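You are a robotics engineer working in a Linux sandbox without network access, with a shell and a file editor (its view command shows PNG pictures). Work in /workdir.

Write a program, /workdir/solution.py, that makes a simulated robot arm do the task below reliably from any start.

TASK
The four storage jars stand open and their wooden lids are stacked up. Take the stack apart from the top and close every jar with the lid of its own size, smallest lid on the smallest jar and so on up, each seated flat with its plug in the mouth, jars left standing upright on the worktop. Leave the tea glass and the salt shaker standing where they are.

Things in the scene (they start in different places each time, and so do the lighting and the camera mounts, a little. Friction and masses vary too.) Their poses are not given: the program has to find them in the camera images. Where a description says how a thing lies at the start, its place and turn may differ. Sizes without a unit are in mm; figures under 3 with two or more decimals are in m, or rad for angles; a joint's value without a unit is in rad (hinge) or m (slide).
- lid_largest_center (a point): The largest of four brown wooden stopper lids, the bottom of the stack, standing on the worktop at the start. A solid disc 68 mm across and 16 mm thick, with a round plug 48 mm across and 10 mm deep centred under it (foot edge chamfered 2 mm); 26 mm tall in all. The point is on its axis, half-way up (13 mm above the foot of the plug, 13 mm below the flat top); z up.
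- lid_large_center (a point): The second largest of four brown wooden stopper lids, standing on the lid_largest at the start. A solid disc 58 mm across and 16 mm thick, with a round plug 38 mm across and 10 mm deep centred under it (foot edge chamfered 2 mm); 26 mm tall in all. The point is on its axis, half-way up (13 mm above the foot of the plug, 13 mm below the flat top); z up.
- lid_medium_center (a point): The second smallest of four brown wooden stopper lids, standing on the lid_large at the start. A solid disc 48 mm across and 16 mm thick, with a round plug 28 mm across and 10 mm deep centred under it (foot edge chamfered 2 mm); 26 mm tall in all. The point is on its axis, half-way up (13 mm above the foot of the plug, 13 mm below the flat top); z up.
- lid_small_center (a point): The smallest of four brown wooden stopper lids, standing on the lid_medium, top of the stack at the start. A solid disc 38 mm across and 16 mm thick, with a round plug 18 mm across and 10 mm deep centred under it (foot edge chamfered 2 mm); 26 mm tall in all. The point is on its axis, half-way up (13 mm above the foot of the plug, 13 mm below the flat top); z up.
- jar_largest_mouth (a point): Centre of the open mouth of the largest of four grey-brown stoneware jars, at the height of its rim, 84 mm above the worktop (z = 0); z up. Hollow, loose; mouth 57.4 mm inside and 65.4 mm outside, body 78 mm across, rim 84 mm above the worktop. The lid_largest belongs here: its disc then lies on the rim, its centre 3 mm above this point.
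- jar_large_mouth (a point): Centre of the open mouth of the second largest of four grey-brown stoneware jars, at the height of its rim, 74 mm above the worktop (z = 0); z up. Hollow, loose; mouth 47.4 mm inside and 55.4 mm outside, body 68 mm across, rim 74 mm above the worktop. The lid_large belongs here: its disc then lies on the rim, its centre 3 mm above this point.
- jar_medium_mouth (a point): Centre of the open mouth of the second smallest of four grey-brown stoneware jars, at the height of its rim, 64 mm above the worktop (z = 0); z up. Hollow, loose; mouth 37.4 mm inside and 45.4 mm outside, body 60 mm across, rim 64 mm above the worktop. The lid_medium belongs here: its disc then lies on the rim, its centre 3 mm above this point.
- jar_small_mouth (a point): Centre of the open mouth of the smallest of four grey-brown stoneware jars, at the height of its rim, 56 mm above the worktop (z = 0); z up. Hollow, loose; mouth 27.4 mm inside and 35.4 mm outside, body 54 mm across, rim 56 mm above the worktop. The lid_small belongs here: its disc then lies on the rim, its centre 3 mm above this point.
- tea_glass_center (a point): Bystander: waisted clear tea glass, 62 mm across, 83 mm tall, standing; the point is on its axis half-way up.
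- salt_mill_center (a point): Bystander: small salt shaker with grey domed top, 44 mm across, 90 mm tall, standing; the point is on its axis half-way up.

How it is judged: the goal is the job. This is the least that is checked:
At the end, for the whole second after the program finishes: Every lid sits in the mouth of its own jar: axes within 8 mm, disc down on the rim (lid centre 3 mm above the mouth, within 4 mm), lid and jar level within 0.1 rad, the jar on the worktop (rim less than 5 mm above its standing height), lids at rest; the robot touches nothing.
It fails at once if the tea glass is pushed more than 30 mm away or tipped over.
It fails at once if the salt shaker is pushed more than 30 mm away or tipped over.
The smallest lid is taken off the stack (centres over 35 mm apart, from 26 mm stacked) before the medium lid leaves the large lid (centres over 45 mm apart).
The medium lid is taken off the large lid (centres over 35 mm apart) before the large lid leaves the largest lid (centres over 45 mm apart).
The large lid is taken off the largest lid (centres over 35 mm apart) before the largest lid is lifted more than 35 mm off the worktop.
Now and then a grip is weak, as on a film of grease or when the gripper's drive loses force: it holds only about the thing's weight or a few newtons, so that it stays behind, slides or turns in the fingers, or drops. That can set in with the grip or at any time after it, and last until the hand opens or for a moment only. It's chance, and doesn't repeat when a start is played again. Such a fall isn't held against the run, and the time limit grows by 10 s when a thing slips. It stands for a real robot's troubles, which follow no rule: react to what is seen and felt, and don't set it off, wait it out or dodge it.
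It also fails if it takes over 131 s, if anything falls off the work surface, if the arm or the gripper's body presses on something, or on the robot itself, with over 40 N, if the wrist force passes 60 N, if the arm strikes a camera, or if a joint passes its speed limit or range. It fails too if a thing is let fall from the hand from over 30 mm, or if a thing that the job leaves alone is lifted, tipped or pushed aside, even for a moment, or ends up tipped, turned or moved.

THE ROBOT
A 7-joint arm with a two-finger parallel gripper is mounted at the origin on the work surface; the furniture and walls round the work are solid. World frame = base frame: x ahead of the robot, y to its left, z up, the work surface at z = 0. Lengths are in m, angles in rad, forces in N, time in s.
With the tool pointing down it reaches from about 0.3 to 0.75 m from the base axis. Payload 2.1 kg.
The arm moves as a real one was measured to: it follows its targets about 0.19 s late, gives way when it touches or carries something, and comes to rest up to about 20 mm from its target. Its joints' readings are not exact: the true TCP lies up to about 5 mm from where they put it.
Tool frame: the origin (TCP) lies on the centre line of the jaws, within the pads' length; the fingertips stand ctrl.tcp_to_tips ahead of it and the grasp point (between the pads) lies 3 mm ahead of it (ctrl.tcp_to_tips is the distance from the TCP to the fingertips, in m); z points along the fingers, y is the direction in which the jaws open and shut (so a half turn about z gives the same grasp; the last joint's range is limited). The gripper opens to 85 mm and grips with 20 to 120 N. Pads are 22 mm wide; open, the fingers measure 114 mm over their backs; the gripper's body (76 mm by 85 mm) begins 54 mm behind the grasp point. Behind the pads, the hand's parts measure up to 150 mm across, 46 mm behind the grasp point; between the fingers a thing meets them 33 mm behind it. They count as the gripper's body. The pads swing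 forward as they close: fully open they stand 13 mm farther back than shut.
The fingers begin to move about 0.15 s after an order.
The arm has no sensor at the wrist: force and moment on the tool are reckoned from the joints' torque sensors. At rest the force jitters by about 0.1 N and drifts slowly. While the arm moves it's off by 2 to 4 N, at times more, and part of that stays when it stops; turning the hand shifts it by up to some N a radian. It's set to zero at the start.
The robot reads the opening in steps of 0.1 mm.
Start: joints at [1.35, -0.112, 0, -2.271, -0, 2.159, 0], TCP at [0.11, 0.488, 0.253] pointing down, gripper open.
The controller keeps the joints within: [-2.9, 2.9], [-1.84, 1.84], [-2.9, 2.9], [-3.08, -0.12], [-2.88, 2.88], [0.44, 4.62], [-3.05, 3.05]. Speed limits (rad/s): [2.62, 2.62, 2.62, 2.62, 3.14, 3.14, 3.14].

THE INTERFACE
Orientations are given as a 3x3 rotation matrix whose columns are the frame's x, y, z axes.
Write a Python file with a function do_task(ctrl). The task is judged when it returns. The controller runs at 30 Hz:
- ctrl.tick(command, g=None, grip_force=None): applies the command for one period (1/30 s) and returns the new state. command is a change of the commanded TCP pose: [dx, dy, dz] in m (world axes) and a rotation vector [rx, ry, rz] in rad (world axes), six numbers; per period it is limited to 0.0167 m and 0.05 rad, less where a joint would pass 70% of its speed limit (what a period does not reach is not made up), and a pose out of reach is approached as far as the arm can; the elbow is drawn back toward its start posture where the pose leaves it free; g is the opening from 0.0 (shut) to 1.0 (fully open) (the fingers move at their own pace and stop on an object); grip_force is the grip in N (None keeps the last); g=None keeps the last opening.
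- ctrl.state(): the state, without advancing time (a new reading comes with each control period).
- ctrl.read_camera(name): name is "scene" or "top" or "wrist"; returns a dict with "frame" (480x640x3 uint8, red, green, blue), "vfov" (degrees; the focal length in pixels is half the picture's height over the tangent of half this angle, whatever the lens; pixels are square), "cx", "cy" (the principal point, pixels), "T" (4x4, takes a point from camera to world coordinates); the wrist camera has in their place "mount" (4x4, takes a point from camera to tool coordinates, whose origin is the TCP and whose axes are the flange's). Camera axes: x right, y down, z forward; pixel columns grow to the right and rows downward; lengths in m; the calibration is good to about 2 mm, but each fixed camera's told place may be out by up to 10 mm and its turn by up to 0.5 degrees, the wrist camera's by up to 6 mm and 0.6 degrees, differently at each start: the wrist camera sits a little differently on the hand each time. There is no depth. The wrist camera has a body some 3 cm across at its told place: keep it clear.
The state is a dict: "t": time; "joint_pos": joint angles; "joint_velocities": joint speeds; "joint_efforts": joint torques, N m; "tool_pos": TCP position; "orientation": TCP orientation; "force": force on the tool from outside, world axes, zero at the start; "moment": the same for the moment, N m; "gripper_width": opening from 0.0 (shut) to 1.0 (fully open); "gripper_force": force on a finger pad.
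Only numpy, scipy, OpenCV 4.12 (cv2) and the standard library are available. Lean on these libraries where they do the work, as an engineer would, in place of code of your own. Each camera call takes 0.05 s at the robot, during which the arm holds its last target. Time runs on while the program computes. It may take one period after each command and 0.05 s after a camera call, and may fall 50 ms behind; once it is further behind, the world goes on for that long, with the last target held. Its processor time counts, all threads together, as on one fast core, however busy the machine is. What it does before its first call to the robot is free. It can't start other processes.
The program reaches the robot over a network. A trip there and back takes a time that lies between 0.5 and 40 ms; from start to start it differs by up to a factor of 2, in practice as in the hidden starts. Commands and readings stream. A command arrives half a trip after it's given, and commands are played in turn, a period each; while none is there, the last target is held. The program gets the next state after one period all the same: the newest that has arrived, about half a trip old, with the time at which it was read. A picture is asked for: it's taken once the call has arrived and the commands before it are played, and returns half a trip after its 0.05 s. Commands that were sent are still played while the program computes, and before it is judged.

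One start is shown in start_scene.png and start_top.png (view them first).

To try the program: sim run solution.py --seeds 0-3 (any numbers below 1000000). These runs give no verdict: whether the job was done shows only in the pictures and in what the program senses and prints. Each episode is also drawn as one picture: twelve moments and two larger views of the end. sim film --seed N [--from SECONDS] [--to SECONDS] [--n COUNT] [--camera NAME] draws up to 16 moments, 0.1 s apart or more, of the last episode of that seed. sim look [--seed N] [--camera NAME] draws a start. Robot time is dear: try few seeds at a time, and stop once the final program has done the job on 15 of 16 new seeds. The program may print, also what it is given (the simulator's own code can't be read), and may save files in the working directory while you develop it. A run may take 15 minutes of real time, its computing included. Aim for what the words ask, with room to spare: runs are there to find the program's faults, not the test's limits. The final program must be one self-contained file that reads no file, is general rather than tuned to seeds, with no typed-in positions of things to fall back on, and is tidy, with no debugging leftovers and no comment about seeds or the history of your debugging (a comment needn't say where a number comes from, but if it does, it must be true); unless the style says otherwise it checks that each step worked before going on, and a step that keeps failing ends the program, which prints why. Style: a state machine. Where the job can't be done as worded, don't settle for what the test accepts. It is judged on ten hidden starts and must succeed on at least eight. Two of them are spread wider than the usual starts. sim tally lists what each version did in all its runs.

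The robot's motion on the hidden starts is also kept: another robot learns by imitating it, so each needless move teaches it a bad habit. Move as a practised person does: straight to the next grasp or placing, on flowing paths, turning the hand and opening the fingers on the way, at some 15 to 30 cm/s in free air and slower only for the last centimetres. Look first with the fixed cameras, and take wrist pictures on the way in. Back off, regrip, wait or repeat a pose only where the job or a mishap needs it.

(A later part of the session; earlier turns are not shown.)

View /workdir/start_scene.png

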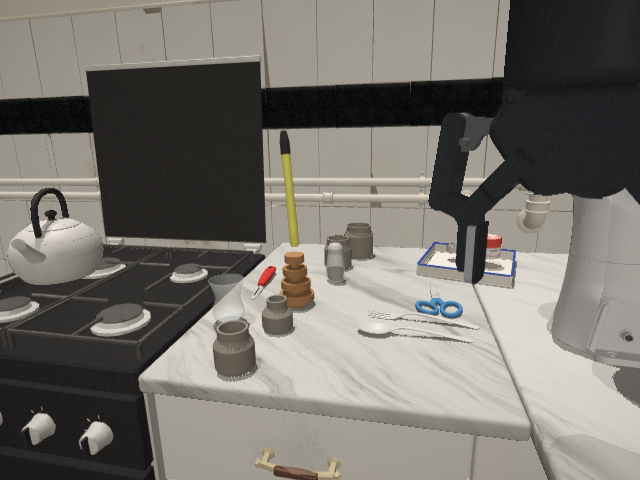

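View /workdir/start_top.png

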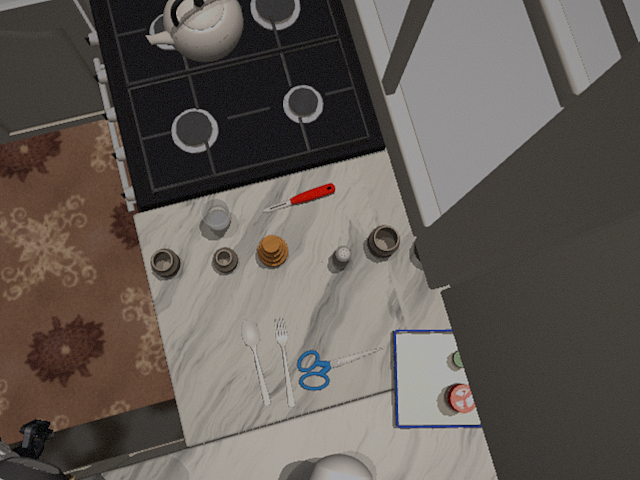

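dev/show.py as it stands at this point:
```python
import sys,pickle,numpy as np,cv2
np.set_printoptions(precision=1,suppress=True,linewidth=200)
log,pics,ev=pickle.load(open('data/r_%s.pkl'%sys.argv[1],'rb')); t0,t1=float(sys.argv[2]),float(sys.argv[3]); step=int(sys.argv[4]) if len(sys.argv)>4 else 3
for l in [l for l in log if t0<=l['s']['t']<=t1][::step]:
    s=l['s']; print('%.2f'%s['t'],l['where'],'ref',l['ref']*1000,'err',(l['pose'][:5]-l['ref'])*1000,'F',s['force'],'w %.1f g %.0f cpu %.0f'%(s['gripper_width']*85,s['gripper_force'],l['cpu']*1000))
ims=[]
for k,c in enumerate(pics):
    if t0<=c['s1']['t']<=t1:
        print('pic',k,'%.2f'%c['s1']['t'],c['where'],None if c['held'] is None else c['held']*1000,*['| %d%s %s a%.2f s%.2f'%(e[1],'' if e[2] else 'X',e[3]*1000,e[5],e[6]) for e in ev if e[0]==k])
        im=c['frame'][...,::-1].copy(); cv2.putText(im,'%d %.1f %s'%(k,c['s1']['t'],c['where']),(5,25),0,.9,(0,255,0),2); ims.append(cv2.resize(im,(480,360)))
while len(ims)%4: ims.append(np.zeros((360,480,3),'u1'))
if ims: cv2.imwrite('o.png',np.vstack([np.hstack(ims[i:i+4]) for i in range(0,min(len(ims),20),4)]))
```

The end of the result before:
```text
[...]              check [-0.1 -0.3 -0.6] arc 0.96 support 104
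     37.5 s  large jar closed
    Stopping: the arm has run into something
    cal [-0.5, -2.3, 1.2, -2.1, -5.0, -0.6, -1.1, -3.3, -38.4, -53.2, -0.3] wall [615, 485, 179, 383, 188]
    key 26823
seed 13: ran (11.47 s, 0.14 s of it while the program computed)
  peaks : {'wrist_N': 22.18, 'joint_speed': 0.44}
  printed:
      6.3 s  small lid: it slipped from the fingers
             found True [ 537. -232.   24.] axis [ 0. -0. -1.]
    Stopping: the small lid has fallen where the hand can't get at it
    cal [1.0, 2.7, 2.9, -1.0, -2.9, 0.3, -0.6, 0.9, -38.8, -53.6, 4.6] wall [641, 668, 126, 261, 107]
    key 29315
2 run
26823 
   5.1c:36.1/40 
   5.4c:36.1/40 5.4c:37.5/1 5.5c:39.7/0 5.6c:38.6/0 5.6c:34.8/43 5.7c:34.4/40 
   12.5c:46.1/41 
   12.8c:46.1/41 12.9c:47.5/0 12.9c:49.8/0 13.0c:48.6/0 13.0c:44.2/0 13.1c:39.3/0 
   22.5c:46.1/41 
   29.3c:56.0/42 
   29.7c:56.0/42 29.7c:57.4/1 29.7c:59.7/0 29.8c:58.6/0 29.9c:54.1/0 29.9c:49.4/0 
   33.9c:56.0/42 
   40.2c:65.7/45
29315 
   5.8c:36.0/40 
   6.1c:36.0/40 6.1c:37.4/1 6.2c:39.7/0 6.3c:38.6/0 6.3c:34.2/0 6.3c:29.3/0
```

```bash
cd /workdir && python3 dev/show.py 26823 39 42 2 | cut -c1-220; python3 dev/show.py 29315 3 12 4 | cut -c1-220; ls -t pics | head -3
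```

View /workdir/o.png

```text
39.02 reach ref [  529.6  -152.3    56.9 -1919.3    -0. ] err [-4.3  1.4 29.5 -2.6  0.1] F [6.6 9.6 0.1] w 84.9 g 0 cpu 4
39.09 reach ref [  529.6  -152.3    54.3 -1919.6    -0. ] err [-3.3  1.4 22.5 -7.3  0.7] F [7.9 9.  0.2] w 84.9 g 0 cpu 2
39.16 grasp ref [  529.6  -152.3    49.6 -1919.8    -0. ] err [-2.1  1.  18.9 -9.6  1. ] F [ 7.3  9.8 -0.5] w 84.9 g 0 cpu 4
39.23 grasp ref [  529.6  -152.3    45.  -1919.9    -0. ] err [-1.4  0.7 16.6 -9.9  1.3] F [ 6.9  9.2 -1.7] w 84.9 g 0 cpu 1
39.29 grasp ref [  529.6  -152.3    40.3 -1919.9    -0. ] err [-0.9  0.4 15.7 -9.8  1.6] F [ 7.9  9.8 -0.4] w 84.9 g 0 cpu 0
39.36 grasp ref [  529.6  -152.3    35.6 -1920.     -0. ] err [-0.7  0.3 16.1 -9.8  1.9] F [ 6.5 10.2 -0.3] w 84.9 g 0 cpu 1
39.42 grasp ref [  529.6  -152.3    32.3 -1920.     -0. ] err [-0.6  0.2 16.3 -9.8  2. ] F [ 8.3  9.2 -0.7] w 84.9 g 0 cpu 4
39.49 grasp ref [  529.6  -152.3    30.4 -1920.     -0. ] err [-0.6  0.1 15.4 -9.8  2.2] F [ 6.8  9.6 -0.2] w 84.9 g 0 cpu 5
39.56 grasp ref [  529.6  -152.3    29.5 -1920.     -0. ] err [-0.6  0.1 13.6 -9.8  2.3] F [ 7.4  9.7 -0.2] w 84.9 g 0 cpu 0
39.62 grasp ref [  529.6  -152.3    28.9 -1920.     -0. ] err [-0.6  0.  11.  -9.8  2.4] F [ 6.7  7.7 -0.4] w 84.9 g 0 cpu 7
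39.69 grasp ref [  529.6  -152.3    28.7 -1920.     -0. ] err [-0.8 -0.   7.8 -9.8  2.6] F [6.4 9.8 0.3] w 84.9 g 0 cpu 2
39.76 grasp ref [  529.6  -152.3    28.5 -1920.     -0. ] err [-1.2  0.   4.3 -9.8  2.9] F [ 7.5  9.1 -0. ] w 84.9 g 0 cpu 0
39.83 grasp ref [  529.6  -152.3    28.4 -1920.     -0. ] err [-1.6  0.1  1.3 -9.7  3.2] F [ 7.2  9.6 -0.2] w 84.9 g 0 cpu 0
39.89 grasp ref [  529.6  -152.3    28.4 -1920.     -0. ] err [-1.6  0.1 -0.9 -9.7  3.4] F [ 7.5 10.4 -0.6] w 84.9 g 0 cpu 0
39.96 grasp ref [  529.6  -152.3    28.4 -1920.     -0. ] err [-1.2 -0.  -2.1 -9.7  3.4] F [7.9 9.5 0. ] w 79.5 g 0 cpu 3
40.02 grasp ref [  529.6  -152.3    28.3 -1920.     -0. ] err [-0.5 -0.3 -2.3 -9.7  3.4] F [8.6 9.  0. ] w 70.6 g 0 cpu 3
40.09 grasp ref [  529.6  -152.3    28.3 -1920.     -0. ] err [ 0.4 -0.5 -1.8 -9.7  3.3] F [7.6 8.7 0. ] w 65.7 g 45 cpu 3
40.16 carry ref [  529.6  -152.3    29.7 -1920.     -0. ] err [ 2.1 -1.  -1.6 -9.7  3. ] F [7.8 8.9 0.1] w 65.7 g 45 cpu 38
40.23 carry ref [  529.6  -152.3    36.3 -1920.     -0. ] err [ 2.3 -1.  -8.2 -9.6  2.9] F [ 7.6  9.  -0.8] w 65.7 g 45 cpu 4
40.29 carry ref [  529.6  -152.3    48.3 -1920.     -0. ] err [  2.2  -1.  -20.3  -9.6   3. ] F [ 7.9  9.  -1.3] w 65.7 g 45 cpu 2
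40.36 carry ref [  529.6  -152.3    61.7 -1920.     -0. ] err [  2.   -0.9 -33.8  -9.7   3. ] F [ 7.8  9.1 -0.9] w 65.7 g 45 cpu 2
40.42 carry ref [  529.6  -152.3    75.  -1920.     -0. ] err [  2.   -1.  -47.1  -9.7   3. ] F [ 7.2  9.6 -1.8] w 65.7 g 45 cpu 6
40.49 carry ref [  529.6  -152.3    88.3 -1920.     -0. ] err [  2.6  -1.1 -59.3  -9.6   2.8] F [ 6.4  9.3 -3.3] w 65.7 g 45 cpu 2
3.00 reach ref [ 358.5  -25.5  247.  -465.   102.2] err [-34.6  61.    4.5 226.5 -11.2] F [ 3.5  4.2 -0. ] w 55.0 g 0 cpu 0
3.13 reach ref [ 371.8  -52.9  239.6 -563.5  108. ] err [-34.3  62.   12.6 225.8  -9.8] F [4.6 3.  0.3] w 55.0 g 0 cpu 4
3.27 reach ref [ 385.   -80.2  230.3 -662.   113.8] err [-34.1  62.7  19.7 224.9 -12.5] F [4.4 3.8 1.3] w 55.0 g 0 cpu 1
3.48 reach ref [ 398.3 -107.5  219.9 -760.6  119.5] err [-25.2  46.   18.6 164.7  -8.8] F [5.5 2.6 0.8] w 55.0 g 0 cpu 11
3.62 reach ref [ 411.6 -134.8  209.  -859.1  125.3] err [-29.1  51.9  20.4 196.6 -15.4] F [ 5.1  3.6 -0.1] w 55.0 g 0 cpu 5
3.75 reach ref [ 424.8 -162.1  197.9 -957.6  131.1] err [-32.1  60.9  24.4 219.4 -12.6] F [4.4 3.9 0.9] w 55.0 g 0 cpu 4
3.88 reach ref [  438.1  -189.5   186.8 -1056.1   136.9] err [-33.6  62.8  27.8 228.1  -4.7] F [5.8 4.  0.5] w 55.0 g 0 cpu 3
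4.10 reach ref [  453.3  -214.1   169.2 -1152.6   142.5] err [-30.1  41.4  28.7 168.7  -5.8] F [5.4 1.1 0.6] w 55.0 g 0 cpu 21
4.23 reach ref [  465.2  -231.9   152.6 -1224.8   146.8] err [-31.8  40.1  34.9 179.1  -9.5] F [6.9 2.7 2.4] w 55.0 g 0 cpu 2
4.45 reach ref [  471.9  -242.2   142.6 -1263.6   149. ] err [-18.3  23.2  24.8  86.4   0.7] F [6.2 1.1 0.5] w 55.0 g 0 cpu 12
4.58 reach ref [  474.   -245.6   137.4 -1275.3   149.7] err [-12.6  11.6  15.3  52.5   1.6] F [ 5.4  2.4 -0.2] w 55.0 g 0 cpu 5
4.79 reach ref [  474.6  -246.5   134.9 -1278.6   149.9] err [-7.3  2.7  7.7 22.9  2.2] F [6.7 1.1 0.1] w 55.0 g 0 cpu 74
4.92 grasp ref [  474.8  -246.7   128.3 -1279.6   150. ] err [-0.5 -2.8  6.  -0.   5.8] F [7.5 2.3 0.7] w 55.0 g 0 cpu 2
5.06 grasp ref [  474.8  -246.8   119.1 -1279.9   150. ] err [ 0.1 -2.4 14.1 -2.3  4.7] F [6.9 2.  1.1] w 55.0 g 0 cpu 1
5.19 grasp ref [  474.8  -246.8   114.9 -1280.    150. ] err [ 0.6 -2.1 17.2 -3.   4.8] F [6.6 2.  1.7] w 55.0 g 0 cpu 4
5.33 grasp ref [  474.8  -246.8   113.6 -1280.    150. ] err [ 0.3 -1.6 12.2 -4.1  5. ] F [6.8 2.3 1.5] w 55.0 g 0 cpu 2
5.46 grasp ref [  474.8  -246.8   113.3 -1280.    150. ] err [-1.  -1.1  3.5 -3.2  2.8] F [7.  1.1 0.6] w 55.0 g 0 cpu 4
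5.59 grasp ref [  474.8  -246.8   113.2 -1280.    150. ] err [-1.1 -0.8 -2.2 -1.7  1.2] F [7.2 1.3 1.2] w 53.6 g 0 cpu 4
5.72 grasp ref [  474.8  -246.8   113.2 -1280.    150. ] err [-0.4 -0.6 -3.5 -1.4  1.2] F [6.8 2.2 4. ] w 36.0 g 40 cpu 1
5.86 carry ref [  474.8  -246.8   117.1 -1280.    150. ] err [ 0.9 -1.1 -6.6 -2.4  2.1] F [7.1 2.5 0.6] w 36.0 g 40 cpu 2
5.99 carry ref [  475.   -243.6   135.2 -1280.    150. ] err [  0.7  -4.3 -24.8  -3.1   0.7] F [6.  3.  0.7] w 36.0 g 40 cpu 2
6.12 carry ref [  475.7  -224.5   143.3 -1280.    150. ] err [  0.5 -23.2 -32.   -3.4   0.6] F [ 5.2  3.1 -1.3] w 37.4 g 1 cpu 1
6.26 carry ref [  477.1  -189.8   146.1 -1280.    150. ] err [  2.2 -55.6 -26.4  -6.1   3.3] F [ 5.7  0.7 -0.5] w 38.6 g 0 cpu 2
6.39 recover ref [  478.5  -155.7   151.2 -1280.    150. ] err [  4.1 -77.  -17.9 -10.1  -1.5] F [ 7.5 -0.3  0.8] w 19.3 g 0 cpu 3
6.53 recover ref [  479.2  -137.6   163.4 -1280.    150. ] err [  7.4 -66.8 -19.6 -10.2  -2.5] F [ 8.2 -0.6  0.6] w 3.3 g 0 cpu 2
6.66 recover ref [  479.2  -136.5   167.7 -1280.    150. ] err [ 10.1 -28.5 -18.1  -5.9  -4. ] F [7.2 1.4 0.1] w 22.6 g 0 cpu 0
6.79 recover ref [  479.   -141.3   169.1 -1280.    150. ] err [ 10.7   5.5 -11.7  -1.7  -6.6] F [ 6.6  2.2 -0.4] w 42.4 g 0 cpu 1
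6.92 recover ref [  479.   -142.6   169.6 -1280.    150. ] err [ 8.9 12.4 -4.  -2.9 -4.1] F [7.8 3.3 0.1] w 55.0 g 0 cpu 4
7.22 reach ref [  481.8  -146.4   169.6 -1314.3   178.8] err [  0.9   5.2   0.4  12.6 -30.6] F [ 7.1  1.7 -0.3] w 55.0 g 0 cpu 18
7.36 reach ref [  488.5  -154.    169.6 -1395.5   246.7] err [ -6.7  12.3  -0.2  94.9 -97.8] F [7.4 2.1 1.1] w 55.0 g 0 cpu 3
7.49 reach ref [  495.7  -162.2   169.6 -1482.1   319.2] err [ -14.3   16.6    0.2  168.9 -148.4] F [7.1 2.4 0.5] w 55.0 g 0 cpu 2
7.62 reach ref [  503.2  -170.7   169.6 -1572.7   395.2] err [ -21.2   17.5    1.9  202.2 -165.5] F [6.6 2.2 0.7] w 55.0 g 0 cpu 3
7.76 reach ref [  511.7  -180.5   169.6 -1676.7   482.2] err [ -24.2   20.9    3.6  225.1 -183.2] F [6.1 2.5 0.6] w 55.0 g 0 cpu 3
7.89 reach ref [  521.6  -191.6   165.6 -1795.3   581.6] err [ -27.1   24.3    7.6  252.5 -210.8] F [6.7 3.  0.2] w 55.0 g 0 cpu 3
8.11 reach ref [  531.1  -203.2   158.4 -1912.2   679.4] err [ -24.1   18.9   13.3  201.2 -169.7] F [8.  1.7 0.6] w 55.0 g 0 cpu 15
8.24 reach ref [  538.6  -213.1   157.7 -1977.4   760.6] err [ -21.7   24.5    9.1  194.7 -194.5] F [7.  3.4 0.3] w 55.0 g 0 cpu 3
8.38 reach ref [  543.3  -220.3   157.7 -1970.4   819.5] err [ -21.5   22.6    5.7   95.4 -175. ] F [7.9 1.9 0.9] w 55.0 g 0 cpu 0
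8.51 reach ref [  544.8  -224.4   157.7 -1893.1   852.7] err [ -13.8   15.4    2.6  -50.2 -128.5] F [ 8.6  1.9 -0.6] w 55.0 g 0 cpu 2
8.64 reach ref [  543.1  -224.9   157.7 -1748.    856.3] err [  -0.5    6.6   -2.6 -208.4  -66.9] F [ 9.3  1.7 -0.9] w 55.0 g 0 cpu 4
8.78 reach ref [  540.   -224.1   157.7 -1579.1   848.6] err [   9.6   -1.    -5.9 -328.5   -2.7] F [ 9.7  3.  -0.6] w 55.0 g 0 cpu 3
8.91 reach ref [  537.   -223.3   157.7 -1410.2   840.8] err [  19.4   -5.5   -5.9 -402.4   41.9] F [10.4  3.7 -1. ] w 55.0 g 0 cpu 4
9.04 reach ref [  533.9  -222.4   155.7 -1241.3   833. ] err [  24.6   -6.7   -4.7 -427.6   50.4] F [ 8.1  4.7 -2.4] w 55.0 g 0 cpu 7
9.18 reach ref [  531.4  -221.7   149.4 -1099.7   826.4] err [  21.5   -7.9    4.8 -397.7   43.7] F [ 6.8  4.7 -1.5] w 55.0 g 0 cpu 5
9.31 reach ref [  529.7  -221.3   137.4 -1007.2   822.2] err [  15.4   -8.    19.6 -312.4   32.5] F [ 5.5  4.5 -0.5] w 55.0 g 0 cpu 7
9.53 reach ref [ 530.5 -220.6  111.4 -973.7  820.6] err [ -3.8  -4.4  37.4 -81.9   5.4] F [ 5.   3.5 -0.5] w 55.0 g 0 cpu 0
9.66 reach ref [ 531.  -220.3   84.7 -964.   820.2] err [-12.2  -2.   54.9 -21.3  -3.7] F [5.9 4.6 0.9] w 55.0 g 0 cpu 4
9.79 reach ref [ 531.2 -220.2   65.6 -961.1  820.1] err [-12.3   0.4  61.9  13.6  11.3] F [4.6 3.8 0.6] w 55.0 g 0 cpu 2
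9.93 reach ref [ 531.2 -220.2   56.3 -960.3  820. ] err [-13.1   2.1  47.1  24.1   8.1] F [4.8 2.7 1.5] w 55.0 g 1 cpu 2
10.14 reach ref [ 531.5 -220.4   52.2 -960.1  820. ] err [-7.1  2.4 31.4 14.7  6.2] F [ 1.6  4.7 13.6] w 55.0 g 6 cpu 68
pic 3 3.42 reach None | 3 [-8.4 -5.5 -0.5] a1.00 s0.91
pic 4 4.00 reach None | 7 [-1.6  0.4  2.2] a0.54 s0.90 | 3 [-0.3 -0.6 -0.3] a1.00 s0.90
pic 5 4.38 reach None | 7 [-1.  -0.8  0.7] a0.62 s0.88 | 4 [ 1.9 -0.6 -0.9] a0.54 s0.95 | 2 [0.  0.  0.4] a0.62 s0.90 | 3 [-0.9  0.  -0.5] a0.46 s0.95
pic 6 4.76 reach None | 7 [-0.6  0.6  1.7] a0.62 s0.88 | 4 [ 0.6 -0.6 -0.5] a0.54 s0.90 | 2 [-0.6  0.8  2.1] a0.58 s0.87
pic 7 7.01 recover None | 7 [ 0.1 -0.7  0.2] a0.29 s0.93 | 2 [-0.2 -1.  -0.4] a0.58 s0.88 | 3 [ 0.5 -0.7 -1.7] a1.00 s0.89
pic 8 7.12 reach None | 7 [0.1 0.9 1.3] a0.38 s0.93 | 2 [-0.1  0.4  1. ] a0.58 s0.90 | 3 [ 0.3  0.  -1.1] a1.00 s0.90
pic 9 8.01 reach None | 7 [ 0.2 -1.3  1.5] a0.71 s0.92 | 2 [ 0.  -0.8  0.7] a1.00 s0.88 | 3 [-0.2  0.   0.6] a0.38 s0.87
pic 10 9.43 reach None | 7 [ 2.6 -0.4  1. ] a0.25 s0.88 | 2 [ 1.2 -1.2  1.2] a0.58 s0.83
pic 11 10.11 reach None | 7 [-0.3  0.3  0.6] a0.75 s0.70 | 2 [6.1 0.9 2.1] a0.67 s0.79
film_33_13.png
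film_33_8.png
look_44.png
```

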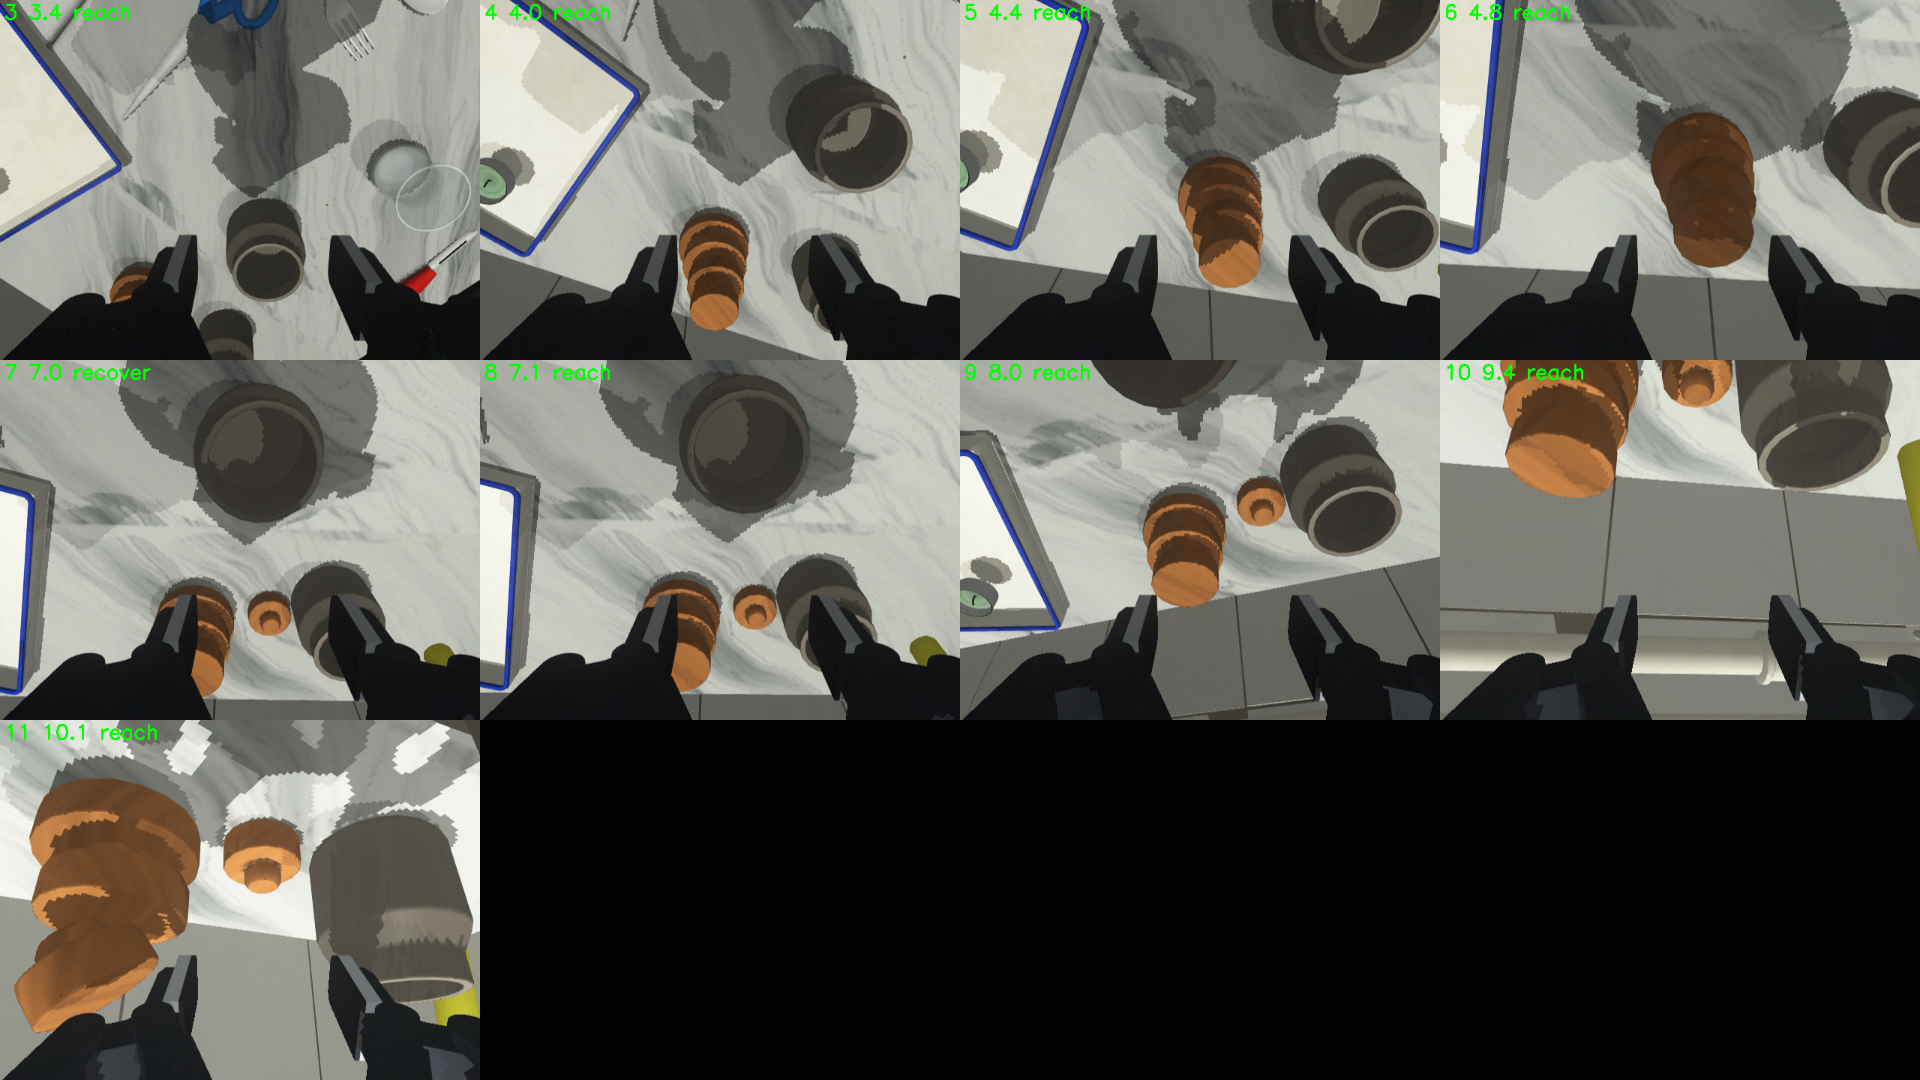

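```bash
cd /workdir && python3 dev/show.py 26823 40.4 42 1 | cut -c1-220; python3 - <<'E'
import pickle,glob,numpy as np
for f in sorted(glob.glob('/workdir/data/r_*')):
    log,pics,ev=pickle.load(open(f,'rb')); F=np.array([l['s']['force'] for l in log]); t=np.array([l['s']['t'] for l in log])
    d=np.linalg.norm(F[14:]-F[:-14],axis=1); k=d.argmax(); print(f,len(log),d.max().round(1),t[k+14].round(1),log[k+14]['where'], np.percentile(d,99).round(1))
E
sim tally | tail -2; sim film --seed 8 --from 39.8 --to 41.8 --n 6
```

```text
40.42 carry ref [  529.6  -152.3    75.  -1920.     -0. ] err [  2.   -1.  -47.1  -9.7   3. ] F [ 7.2  9.6 -1.8] w 65.7 g 45 cpu 6
40.46 carry ref [  529.6  -152.3    81.7 -1920.     -0. ] err [  2.2  -1.  -53.4  -9.7   2.9] F [ 6.9 10.  -1.7] w 65.7 g 45 cpu 5
40.49 carry ref [  529.6  -152.3    88.3 -1920.     -0. ] err [  2.6  -1.1 -59.3  -9.6   2.8] F [ 6.4  9.3 -3.3] w 65.7 g 45 cpu 2
40.52 carry ref [  529.6  -152.3    95.  -1920.     -0. ] err [  3.4  -1.3 -64.4  -9.7   2.5] F [ 8.7 10.9 -2. ] w 65.7 g 45 cpu 4
/workdir/data/r_26819.pkl 989 10.7 26.8 seat 5.2
/workdir/data/r_26823.pkl 1118 36.5 40.5 carry 7.8
/workdir/data/r_28054.pkl 822 8.5 8.2 reach 5.2
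/workdir/data/r_29076.pkl 743 25.4 20.5 reach 11.9
/workdir/data/r_29108.pkl 428 31.7 15.2 recover 25.4
/workdir/data/r_29315.pkl 271 15.6 10.1 reach 8.5
/workdir/data/r_29377.pkl 738 23.6 13.7 reach 8.7
/workdir/data/r_29533.pkl 2286 11.6 79.2 seat 4.9
/workdir/data/r_29593.pkl 746 17.4 11.3 carry 6.1
/workdir/data/r_29958.pkl 795 14.4 15.4 seat 5.4
version 12, dev/run.py: 2 runs, on seeds 8,13; peak wrist force 22 N, highest fall 51 mm, largest shift of a thing to be left alone 2 mm
The program as it stands hasn't run.
picture: /workdir/pics/part_2_8.png
```

```bash
cd /workdir && python3 - <<'E'
import pickle,glob,numpy as np
np.set_printoptions(precision=1,suppress=True,linewidth=200)
log,pics,ev=pickle.load(open('/workdir/data/r_26823.pkl','rb'))
for l in log[-8:]: s=l['s']; print('%.2f'%s['t'],s['force'],s['moment'],s['tool_pos']*1000,s['joint_velocities'],s['joint_efforts'],l['trim']*1000, (l['ref'][2]-l['pose'][2])*1000)
for key,t0 in (('29076',20.5),('29377',13.7),('29593',11.3)):
    log,pics,ev=pickle.load(open('/workdir/data/r_%s.pkl'%key,'rb')); print(key)
    for l in log:
        s=l['s']
        if t0-.6<s['t']<t0+.2: print('%.2f'%s['t'],l['where'],s['force'],s['tool_pos']*1000,s['joint_velocities'],(l['ref'][2]-l['pose'][2])*1000)
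E
```

View /workdir/pics/part_2_8.png

```text
40.29 [ 7.9  9.  -1.3] [-0.  -0.1  0.3] [ 531.7 -153.3   27.9] [ 0. -0. -0. -0.  0. -0. -0.] [ -6.6 -39.9  -5.8  15.5   0.7   2.4   0.1] [  4.1  -2.1   3.5  -9.7 -45.8   2.1] 20.314729657783804
40.33 [ 7.7  9.1 -1.1] [-0.  -0.1  0.3] [ 531.6 -153.3   27.9] [ 0.  0. -0. -0. -0. -0.  0.] [ -6.7 -40.4  -5.9  15.7   0.7   2.4   0.1] [  3.9  -2.1   3.5  -9.1 -45.9   2.1] 27.04483757960376
40.36 [ 7.8  9.1 -0.9] [ 0.  -0.1  0.3] [ 531.6 -153.2   27.9] [-0. -0.  0.  0.  0.  0.  0.] [ -6.6 -41.   -5.8  15.8   0.6   2.3   0.1] [  3.8  -2.    3.6  -8.6 -46.1   2. ] 33.77946152856619
40.39 [ 7.5  9.  -1.3] [-0.  -0.1  0.3] [ 531.6 -153.3   27.9] [-0. -0. -0. -0.  0. -0. -0.] [ -6.6 -42.3  -5.7  16.5   0.6   2.2   0.1] [  3.7  -2.    3.7  -8.1 -46.2   2. ] 40.4516312070243
40.42 [ 7.2  9.6 -1.8] [-0.  -0.   0.3] [ 531.8 -153.3   28.2] [ 0. -0. -0. -0. -0. -0.  0.] [ -6.9 -43.7  -6.1  17.2   0.7   2.1   0.1] [  3.6  -1.9   3.9  -7.6 -46.4   1.9] 47.05223784152906
40.46 [ 6.9 10.  -1.7] [ 0.  -0.1  0.4] [ 532.2 -153.4   29.1] [-0.  -0.1 -0.  -0.  -0.  -0.  -0. ] [ -7.1 -44.3  -6.2  17.5   0.7   1.8   0.1] [  3.5  -1.9   4.2  -7.1 -46.6   1.9] 53.41475336026165
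40.49 [ 6.4  9.3 -3.3] [-0.1  0.   0.4] [ 533.  -153.6   30.6] [-0.  -0.1 -0.   0.   0.  -0.  -0. ] [ -6.6 -46.   -5.7  18.6   0.7   1.8   0.1] [  3.4  -1.8   4.6  -6.6 -46.7   1.7] 59.257299321050546
40.52 [ 8.7 10.9 -2. ] [ 0.  -0.1  0.4] [ 533.8 -153.8   33.1] [-0.  -0.2 -0.  -0.  -0.  -0.1 -0. ] [ -7.9 -45.4  -7.   17.7   0.7   1.4   0.1] [  3.2  -1.7   5.1  -6.1 -46.8   1.4] 64.3539357218053
29076
19.91 seat [-5.1  2.1  0.9] [465.4 290.6  97.8] [ 0.   0.1 -0.  -0.  -0.   0.1  0. ] -12.776051833256252
19.94 seat [-5.2  0.7  1.4] [465.4 290.5  96. ] [ 0.   0.1 -0.  -0.  -0.   0.1 -0. ] -11.289668482656987
19.98 seat [-6.2  0.3  0.1] [465.4 290.4  94.1] [ 0.   0.1 -0.  -0.  -0.   0.1 -0. ] -9.66369165075076
20.01 seat [-10.3  -0.8  24. ] [465.4 290.3  92.4] [ 0.   0.1 -0.   0.  -0.   0.1  0. ] -7.990244741973893
20.04 release [-6.2  0.9  1.1] [466.  290.6  92.6] [ 0.  0. -0.  0. -0.  0.  0.] -5.094365688524727
20.07 release [-6.9  0.5  0.2] [466.3 290.8  92.7] [ 0.  0. -0.  0. -0.  0.  0.] -4.344280452031321
20.11 release [-7.3  0.8  4.4] [466.3 290.8  92.5] [ 0.  0. -0.  0. -0.  0.  0.] -3.70238471381143
20.14 release [-7.1  1.4  2.6] [466.4 290.9  92.6] [ 0.  0. -0.  0. -0.  0.  0.] -2.9591847823070005
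20.18 release [-7.   1.1  2.7] [466.5 290.9  92.6] [ 0.  0. -0. -0. -0. -0.  0.] -2.5543404095277196
20.21 release [-6.9  0.8  0.3] [466.4 290.9  92.4] [ 0.  0. -0.  0. -0.  0.  0.] -2.236763255463514
20.24 release [-7.1  0.6 -0.6] [466.3 290.7  92.1] [ 0.  0. -0. -0. -0.  0.  0.] -1.8378701449008465
20.27 reach [-6.1  0.7 -0.3] [466.2 290.6  91.7] [ 0.  0. -0. -0.  0. -0. -0.] 0.09511657770937265
20.31 reach [-5.8  1.3 -1.4] [466.1 290.4  91.3] [ 0.  0. -0. -0.  0.  0.  0.] 3.4083121930032907
20.34 reach [-6.   1.8 -1. ] [466.1 290.3  91.1] [ 0.  0. -0.  0. -0. -0. -0.] 8.022309720066373
20.38 reach [-6.   2.  -1.1] [466.1 290.1  90.9] [ 0.  0. -0. -0.  0.  0. -0.] 13.746119936193443
20.41 reach [-5.8  1.9 -0.9] [466.1 290.   90.9] [ 0. -0. -0.  0.  0.  0.  0.] 18.08447233010582
20.44 reach [-5.5  1.4 -0.9] [466.2 290.   90.9] [ 0.  0. -0.  0.  0. -0. -0.] 21.32633489855755
20.48 reach [-5.5  0.8 -0.9] [466.4 290.   91. ] [ 0.  0. -0.  0. -0. -0. -0.] 23.751380283877467
20.51 reach [-6.2  0.9 -0.6] [466.9 290.1  91.3] [ 0. -0. -0.  0. -0. -0. -0.] 25.514399702567164
20.54 reach [-5.2  0.6  0.6] [467.7 290.3  92. ] [ 0.  -0.  -0.   0.1 -0.   0.  -0. ] 26.63246292225842
20.57 reach [-6.6  0.3 -1.1] [468.9 290.5  93. ] [-0.  -0.  -0.   0.1 -0.   0.  -0. ] 27.120498108205826
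20.61 reach [-6.4  0.8 -1.3] [470.4 290.5  94.5] [-0.  -0.1 -0.1  0.1 -0.  -0.  -0. ] 26.94911900264327
20.64 reach [-7.2  1.3  0.1] [472.2 289.9  96.3] [ 0.  -0.1 -0.1  0.1 -0.  -0.1 -0. ] 26.131482859883384
20.68 reach [-7.3  1.8 -0.1] [474.2 288.6  98.5] [-0.  -0.1 -0.1  0.1 -0.  -0.1 -0.1] 24.755144968940296
29377
13.13 seat [1.8 5.9 1. ] [593.1 240.6  88.8] [ 0.   0.1 -0.  -0.   0.   0.1  0. ] -10.025679045750774
13.17 seat [1.7 5.5 1.5] [593.  240.5  87.2] [ 0.   0.1 -0.  -0.   0.   0.1  0. ] -8.386894262989413
13.20 seat [-3.1  4.1 23.8] [593.  240.6  85.8] [ 0.   0.  -0.   0.  -0.   0.1 -0. ] -6.8187076372032
13.23 release [1.2 5.1 4.8] [593.2 240.8  86. ] [ 0. -0. -0. -0.  0.  0.  0.] -4.436030860122328
13.27 release [1.8 5.  4.4] [593.4 241.   86.1] [ 0.  0. -0. -0. -0.  0. -0.] -3.8425224585895563
13.30 release [1.8 4.9 4.1] [593.5 241.   86.1] [ 0. -0. -0.  0.  0. -0.  0.] -3.335693462418174
13.33 release [1.7 5.2 4.1] [593.5 241.   86.1] [ 0.  0. -0.  0.  0.  0. -0.] -2.8407620700287572
13.37 release [1.6 5.2 4.3] [593.5 241.   86.1] [ 0. -0. -0. -0.  0.  0. -0.] -2.4839788460151584
13.40 release [2.2 5.7 1.6] [593.5 241.   86.1] [ 0.  0. -0. -0. -0. -0. -0.] -2.208389756625115
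13.43 release [1.7 6.4 0.6] [593.4 240.9  85.9] [ 0.  0. -0. -0.  0.  0. -0.] -1.9437826665819613
13.47 reach [2.1 5.8 0.6] [593.4 240.9  85.7] [ 0.  0. -0. -0.  0.  0.  0.] -0.22920552497211755
13.50 reach [1.8 5.7 0.6] [593.3 241.   85.6] [ 0.  0. -0. -0. -0. -0.  0.] 2.8202339129098504
13.53 reach [1.7 5.7 0.4] [593.2 241.   85.6] [ 0. -0. -0. -0. -0.  0. -0.] 7.1467473423907775
13.57 reach [2.1 5.6 0.6] [593.2 241.1  85.5] [ 0.  0. -0.  0. -0. -0. -0.] 12.732369274788228
13.60 reach [2.  5.8 0.7] [593.2 241.1  85.5] [ 0. -0. -0. -0. -0. -0.  0.] 19.11874076393054
13.63 reach [2.  6.1 0.8] [593.1 241.2  85.5] [ 0. -0. -0. -0.  0.  0.  0.] 24.276254239668532
13.67 reach [2.1 6.3 0.9] [593.1 241.2  85.5] [ 0.  0. -0. -0. -0. -0. -0.] 28.22954744000519
13.70 reach [1.9 6.2 0. ] [593.2 241.2  85.6] [ 0. -0. -0. -0. -0. -0.  0.] 31.25372908691007
13.73 reach [ 2.6  5.9 -0.4] [593.3 241.3  86. ] [ 0. -0. -0.  0.  0. -0.  0.] 33.49077885312542
13.77 reach [ 0.8  5.4 -1.8] [593.7 241.3  87. ] [ 0.  -0.1 -0.  -0.   0.   0.  -0. ] 34.86002575811906
13.80 reach [ 2.6  5.5 -2.3] [594.4 241.5  88.8] [-0.  -0.1 -0.   0.  -0.   0.  -0. ] 35.22647261318879
13.83 reach [ 2.   6.4 -1. ] [595.3 241.7  91.3] [-0.  -0.1 -0.  -0.  -0.   0.  -0. ] 34.532796524241334
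13.87 reach [ 1.4  5.7 -2.6] [596.3 241.9  94.6] [-0.  -0.2 -0.  -0.   0.  -0.  -0. ] 32.77542961238368
29593
10.72 grasp [ 5.5 -7.2  1.2] [425.1  41.4  84.4] [-0.  0. -0.  0. -0.  0.  0.] 0.5393873964426865
10.75 grasp [ 5.1 -6.8  0.4] [425.3  41.4  84.3] [ 0.  0.  0. -0. -0.  0.  0.] 0.8235643243204999
10.78 grasp [ 5.  -6.7  1. ] [425.5  41.4  84.3] [-0. -0. -0.  0. -0.  0.  0.] 0.932148773044289
10.82 grasp [ 2.4 -7.1 13.7] [425.7  41.4  84.4] [ 0. -0.  0.  0. -0.  0.  0.] 0.8961733504244673
10.85 grasp [ 5.4 -5.9  1.3] [426.3  41.5  85.1] [-0. -0. -0.  0. -0.  0.  0.] 0.8420590712375497
10.88 grasp [ 4.8 -6.   0.8] [426.5  41.5  85.3] [ 0.  0.  0. -0. -0. -0.  0.] 0.13447422768077255
10.92 grasp [ 5.2 -6.  -0.5] [426.4  41.5  85.2] [-0.  0.  0. -0. -0. -0.  0.] -0.05123486466090954
10.95 carry [ 5.2 -6.1 -0.9] [426.3  41.5  85.1] [ 0.  0.  0. -0. -0. -0.  0.] 1.3622997320064112
10.98 carry [ 5.5 -6.4 -1. ] [426.2  41.4  85. ] [ 0. -0. -0. -0.  0.  0.  0.] 4.086971219862664
11.02 carry [ 5.6 -6.5 -1.2] [426.   41.4  84.9] [-0.  0.  0. -0. -0.  0. -0.] 8.159207658578401
11.05 carry [ 5.5 -6.5  0.2] [425.8  41.4  84.8] [-0. -0. -0.  0. -0. -0.  0.] 13.611314569133517
11.08 carry [ 5.5 -6.6  0.2] [425.8  41.4  84.8] [-0. -0.  0.  0. -0. -0.  0.] 20.373242954174962
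11.12 carry [ 5.3 -6.7  0.2] [425.8  41.4  84.8] [-0. -0. -0. -0.  0. -0.  0.] 27.043959320639036
11.15 carry [ 4.9 -6.7 -1.7] [425.9  41.4  84.9] [ 0. -0.  0.  0. -0. -0. -0.] 33.69882933148094
11.18 carry [ 5.1 -6.9 -2.4] [426.   41.4  85.1] [ 0. -0. -0. -0. -0. -0.  0.] 40.10382906782495
11.22 carry [ 4.3 -7.1 -3.2] [426.3  41.4  85.8] [-0.  -0.1 -0.  -0.  -0.  -0.   0. ] 45.28057719524546
11.25 carry [ 4.3 -7.1 -2.4] [426.8  41.5  87. ] [ 0.  -0.1  0.   0.   0.  -0.1 -0. ] 48.793116952032356
11.28 carry [ 4.8 -6.9 -3.5] [427.2  41.5  89. ] [-0.  -0.2  0.   0.  -0.  -0.2  0. ] 50.721342750033024
11.32 carry [ 5.9 -7.6 -3.5] [427.4  41.4  91.9] [-0.  -0.3  0.   0.1 -0.  -0.4 -0. ] 51.15319463470166
11.35 carry [ 4.3 -5.6 -3. ] [427.6  41.4  95.8] [-0.  -0.3  0.   0.1 -0.  -0.5 -0. ] 50.106908381133145
11.38 carry [ 5.  -5.6 -2. ] [427.8  41.3 100.6] [ 0.  -0.4 -0.   0.1 -0.  -0.5 -0. ] 47.654862501483386
11.42 carry [ 5.7 -7.2 -2.7] [428.2  41.2 106.1] [-0.  -0.4 -0.   0.1 -0.  -0.5 -0. ] 43.98336584136943
11.45 carry [ 5.8 -6.4 -2.1] [428.9  40.8 112. ] [-0.  -0.4 -0.   0.1 -0.  -0.5 -0. ] 39.33875335006927
11.48 carry [ 4.9 -6.5 -1.7] [429.7  39.9 118.1] [-0.  -0.4 -0.1  0.1 -0.  -0.5 -0. ] 34.04863738993913
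```

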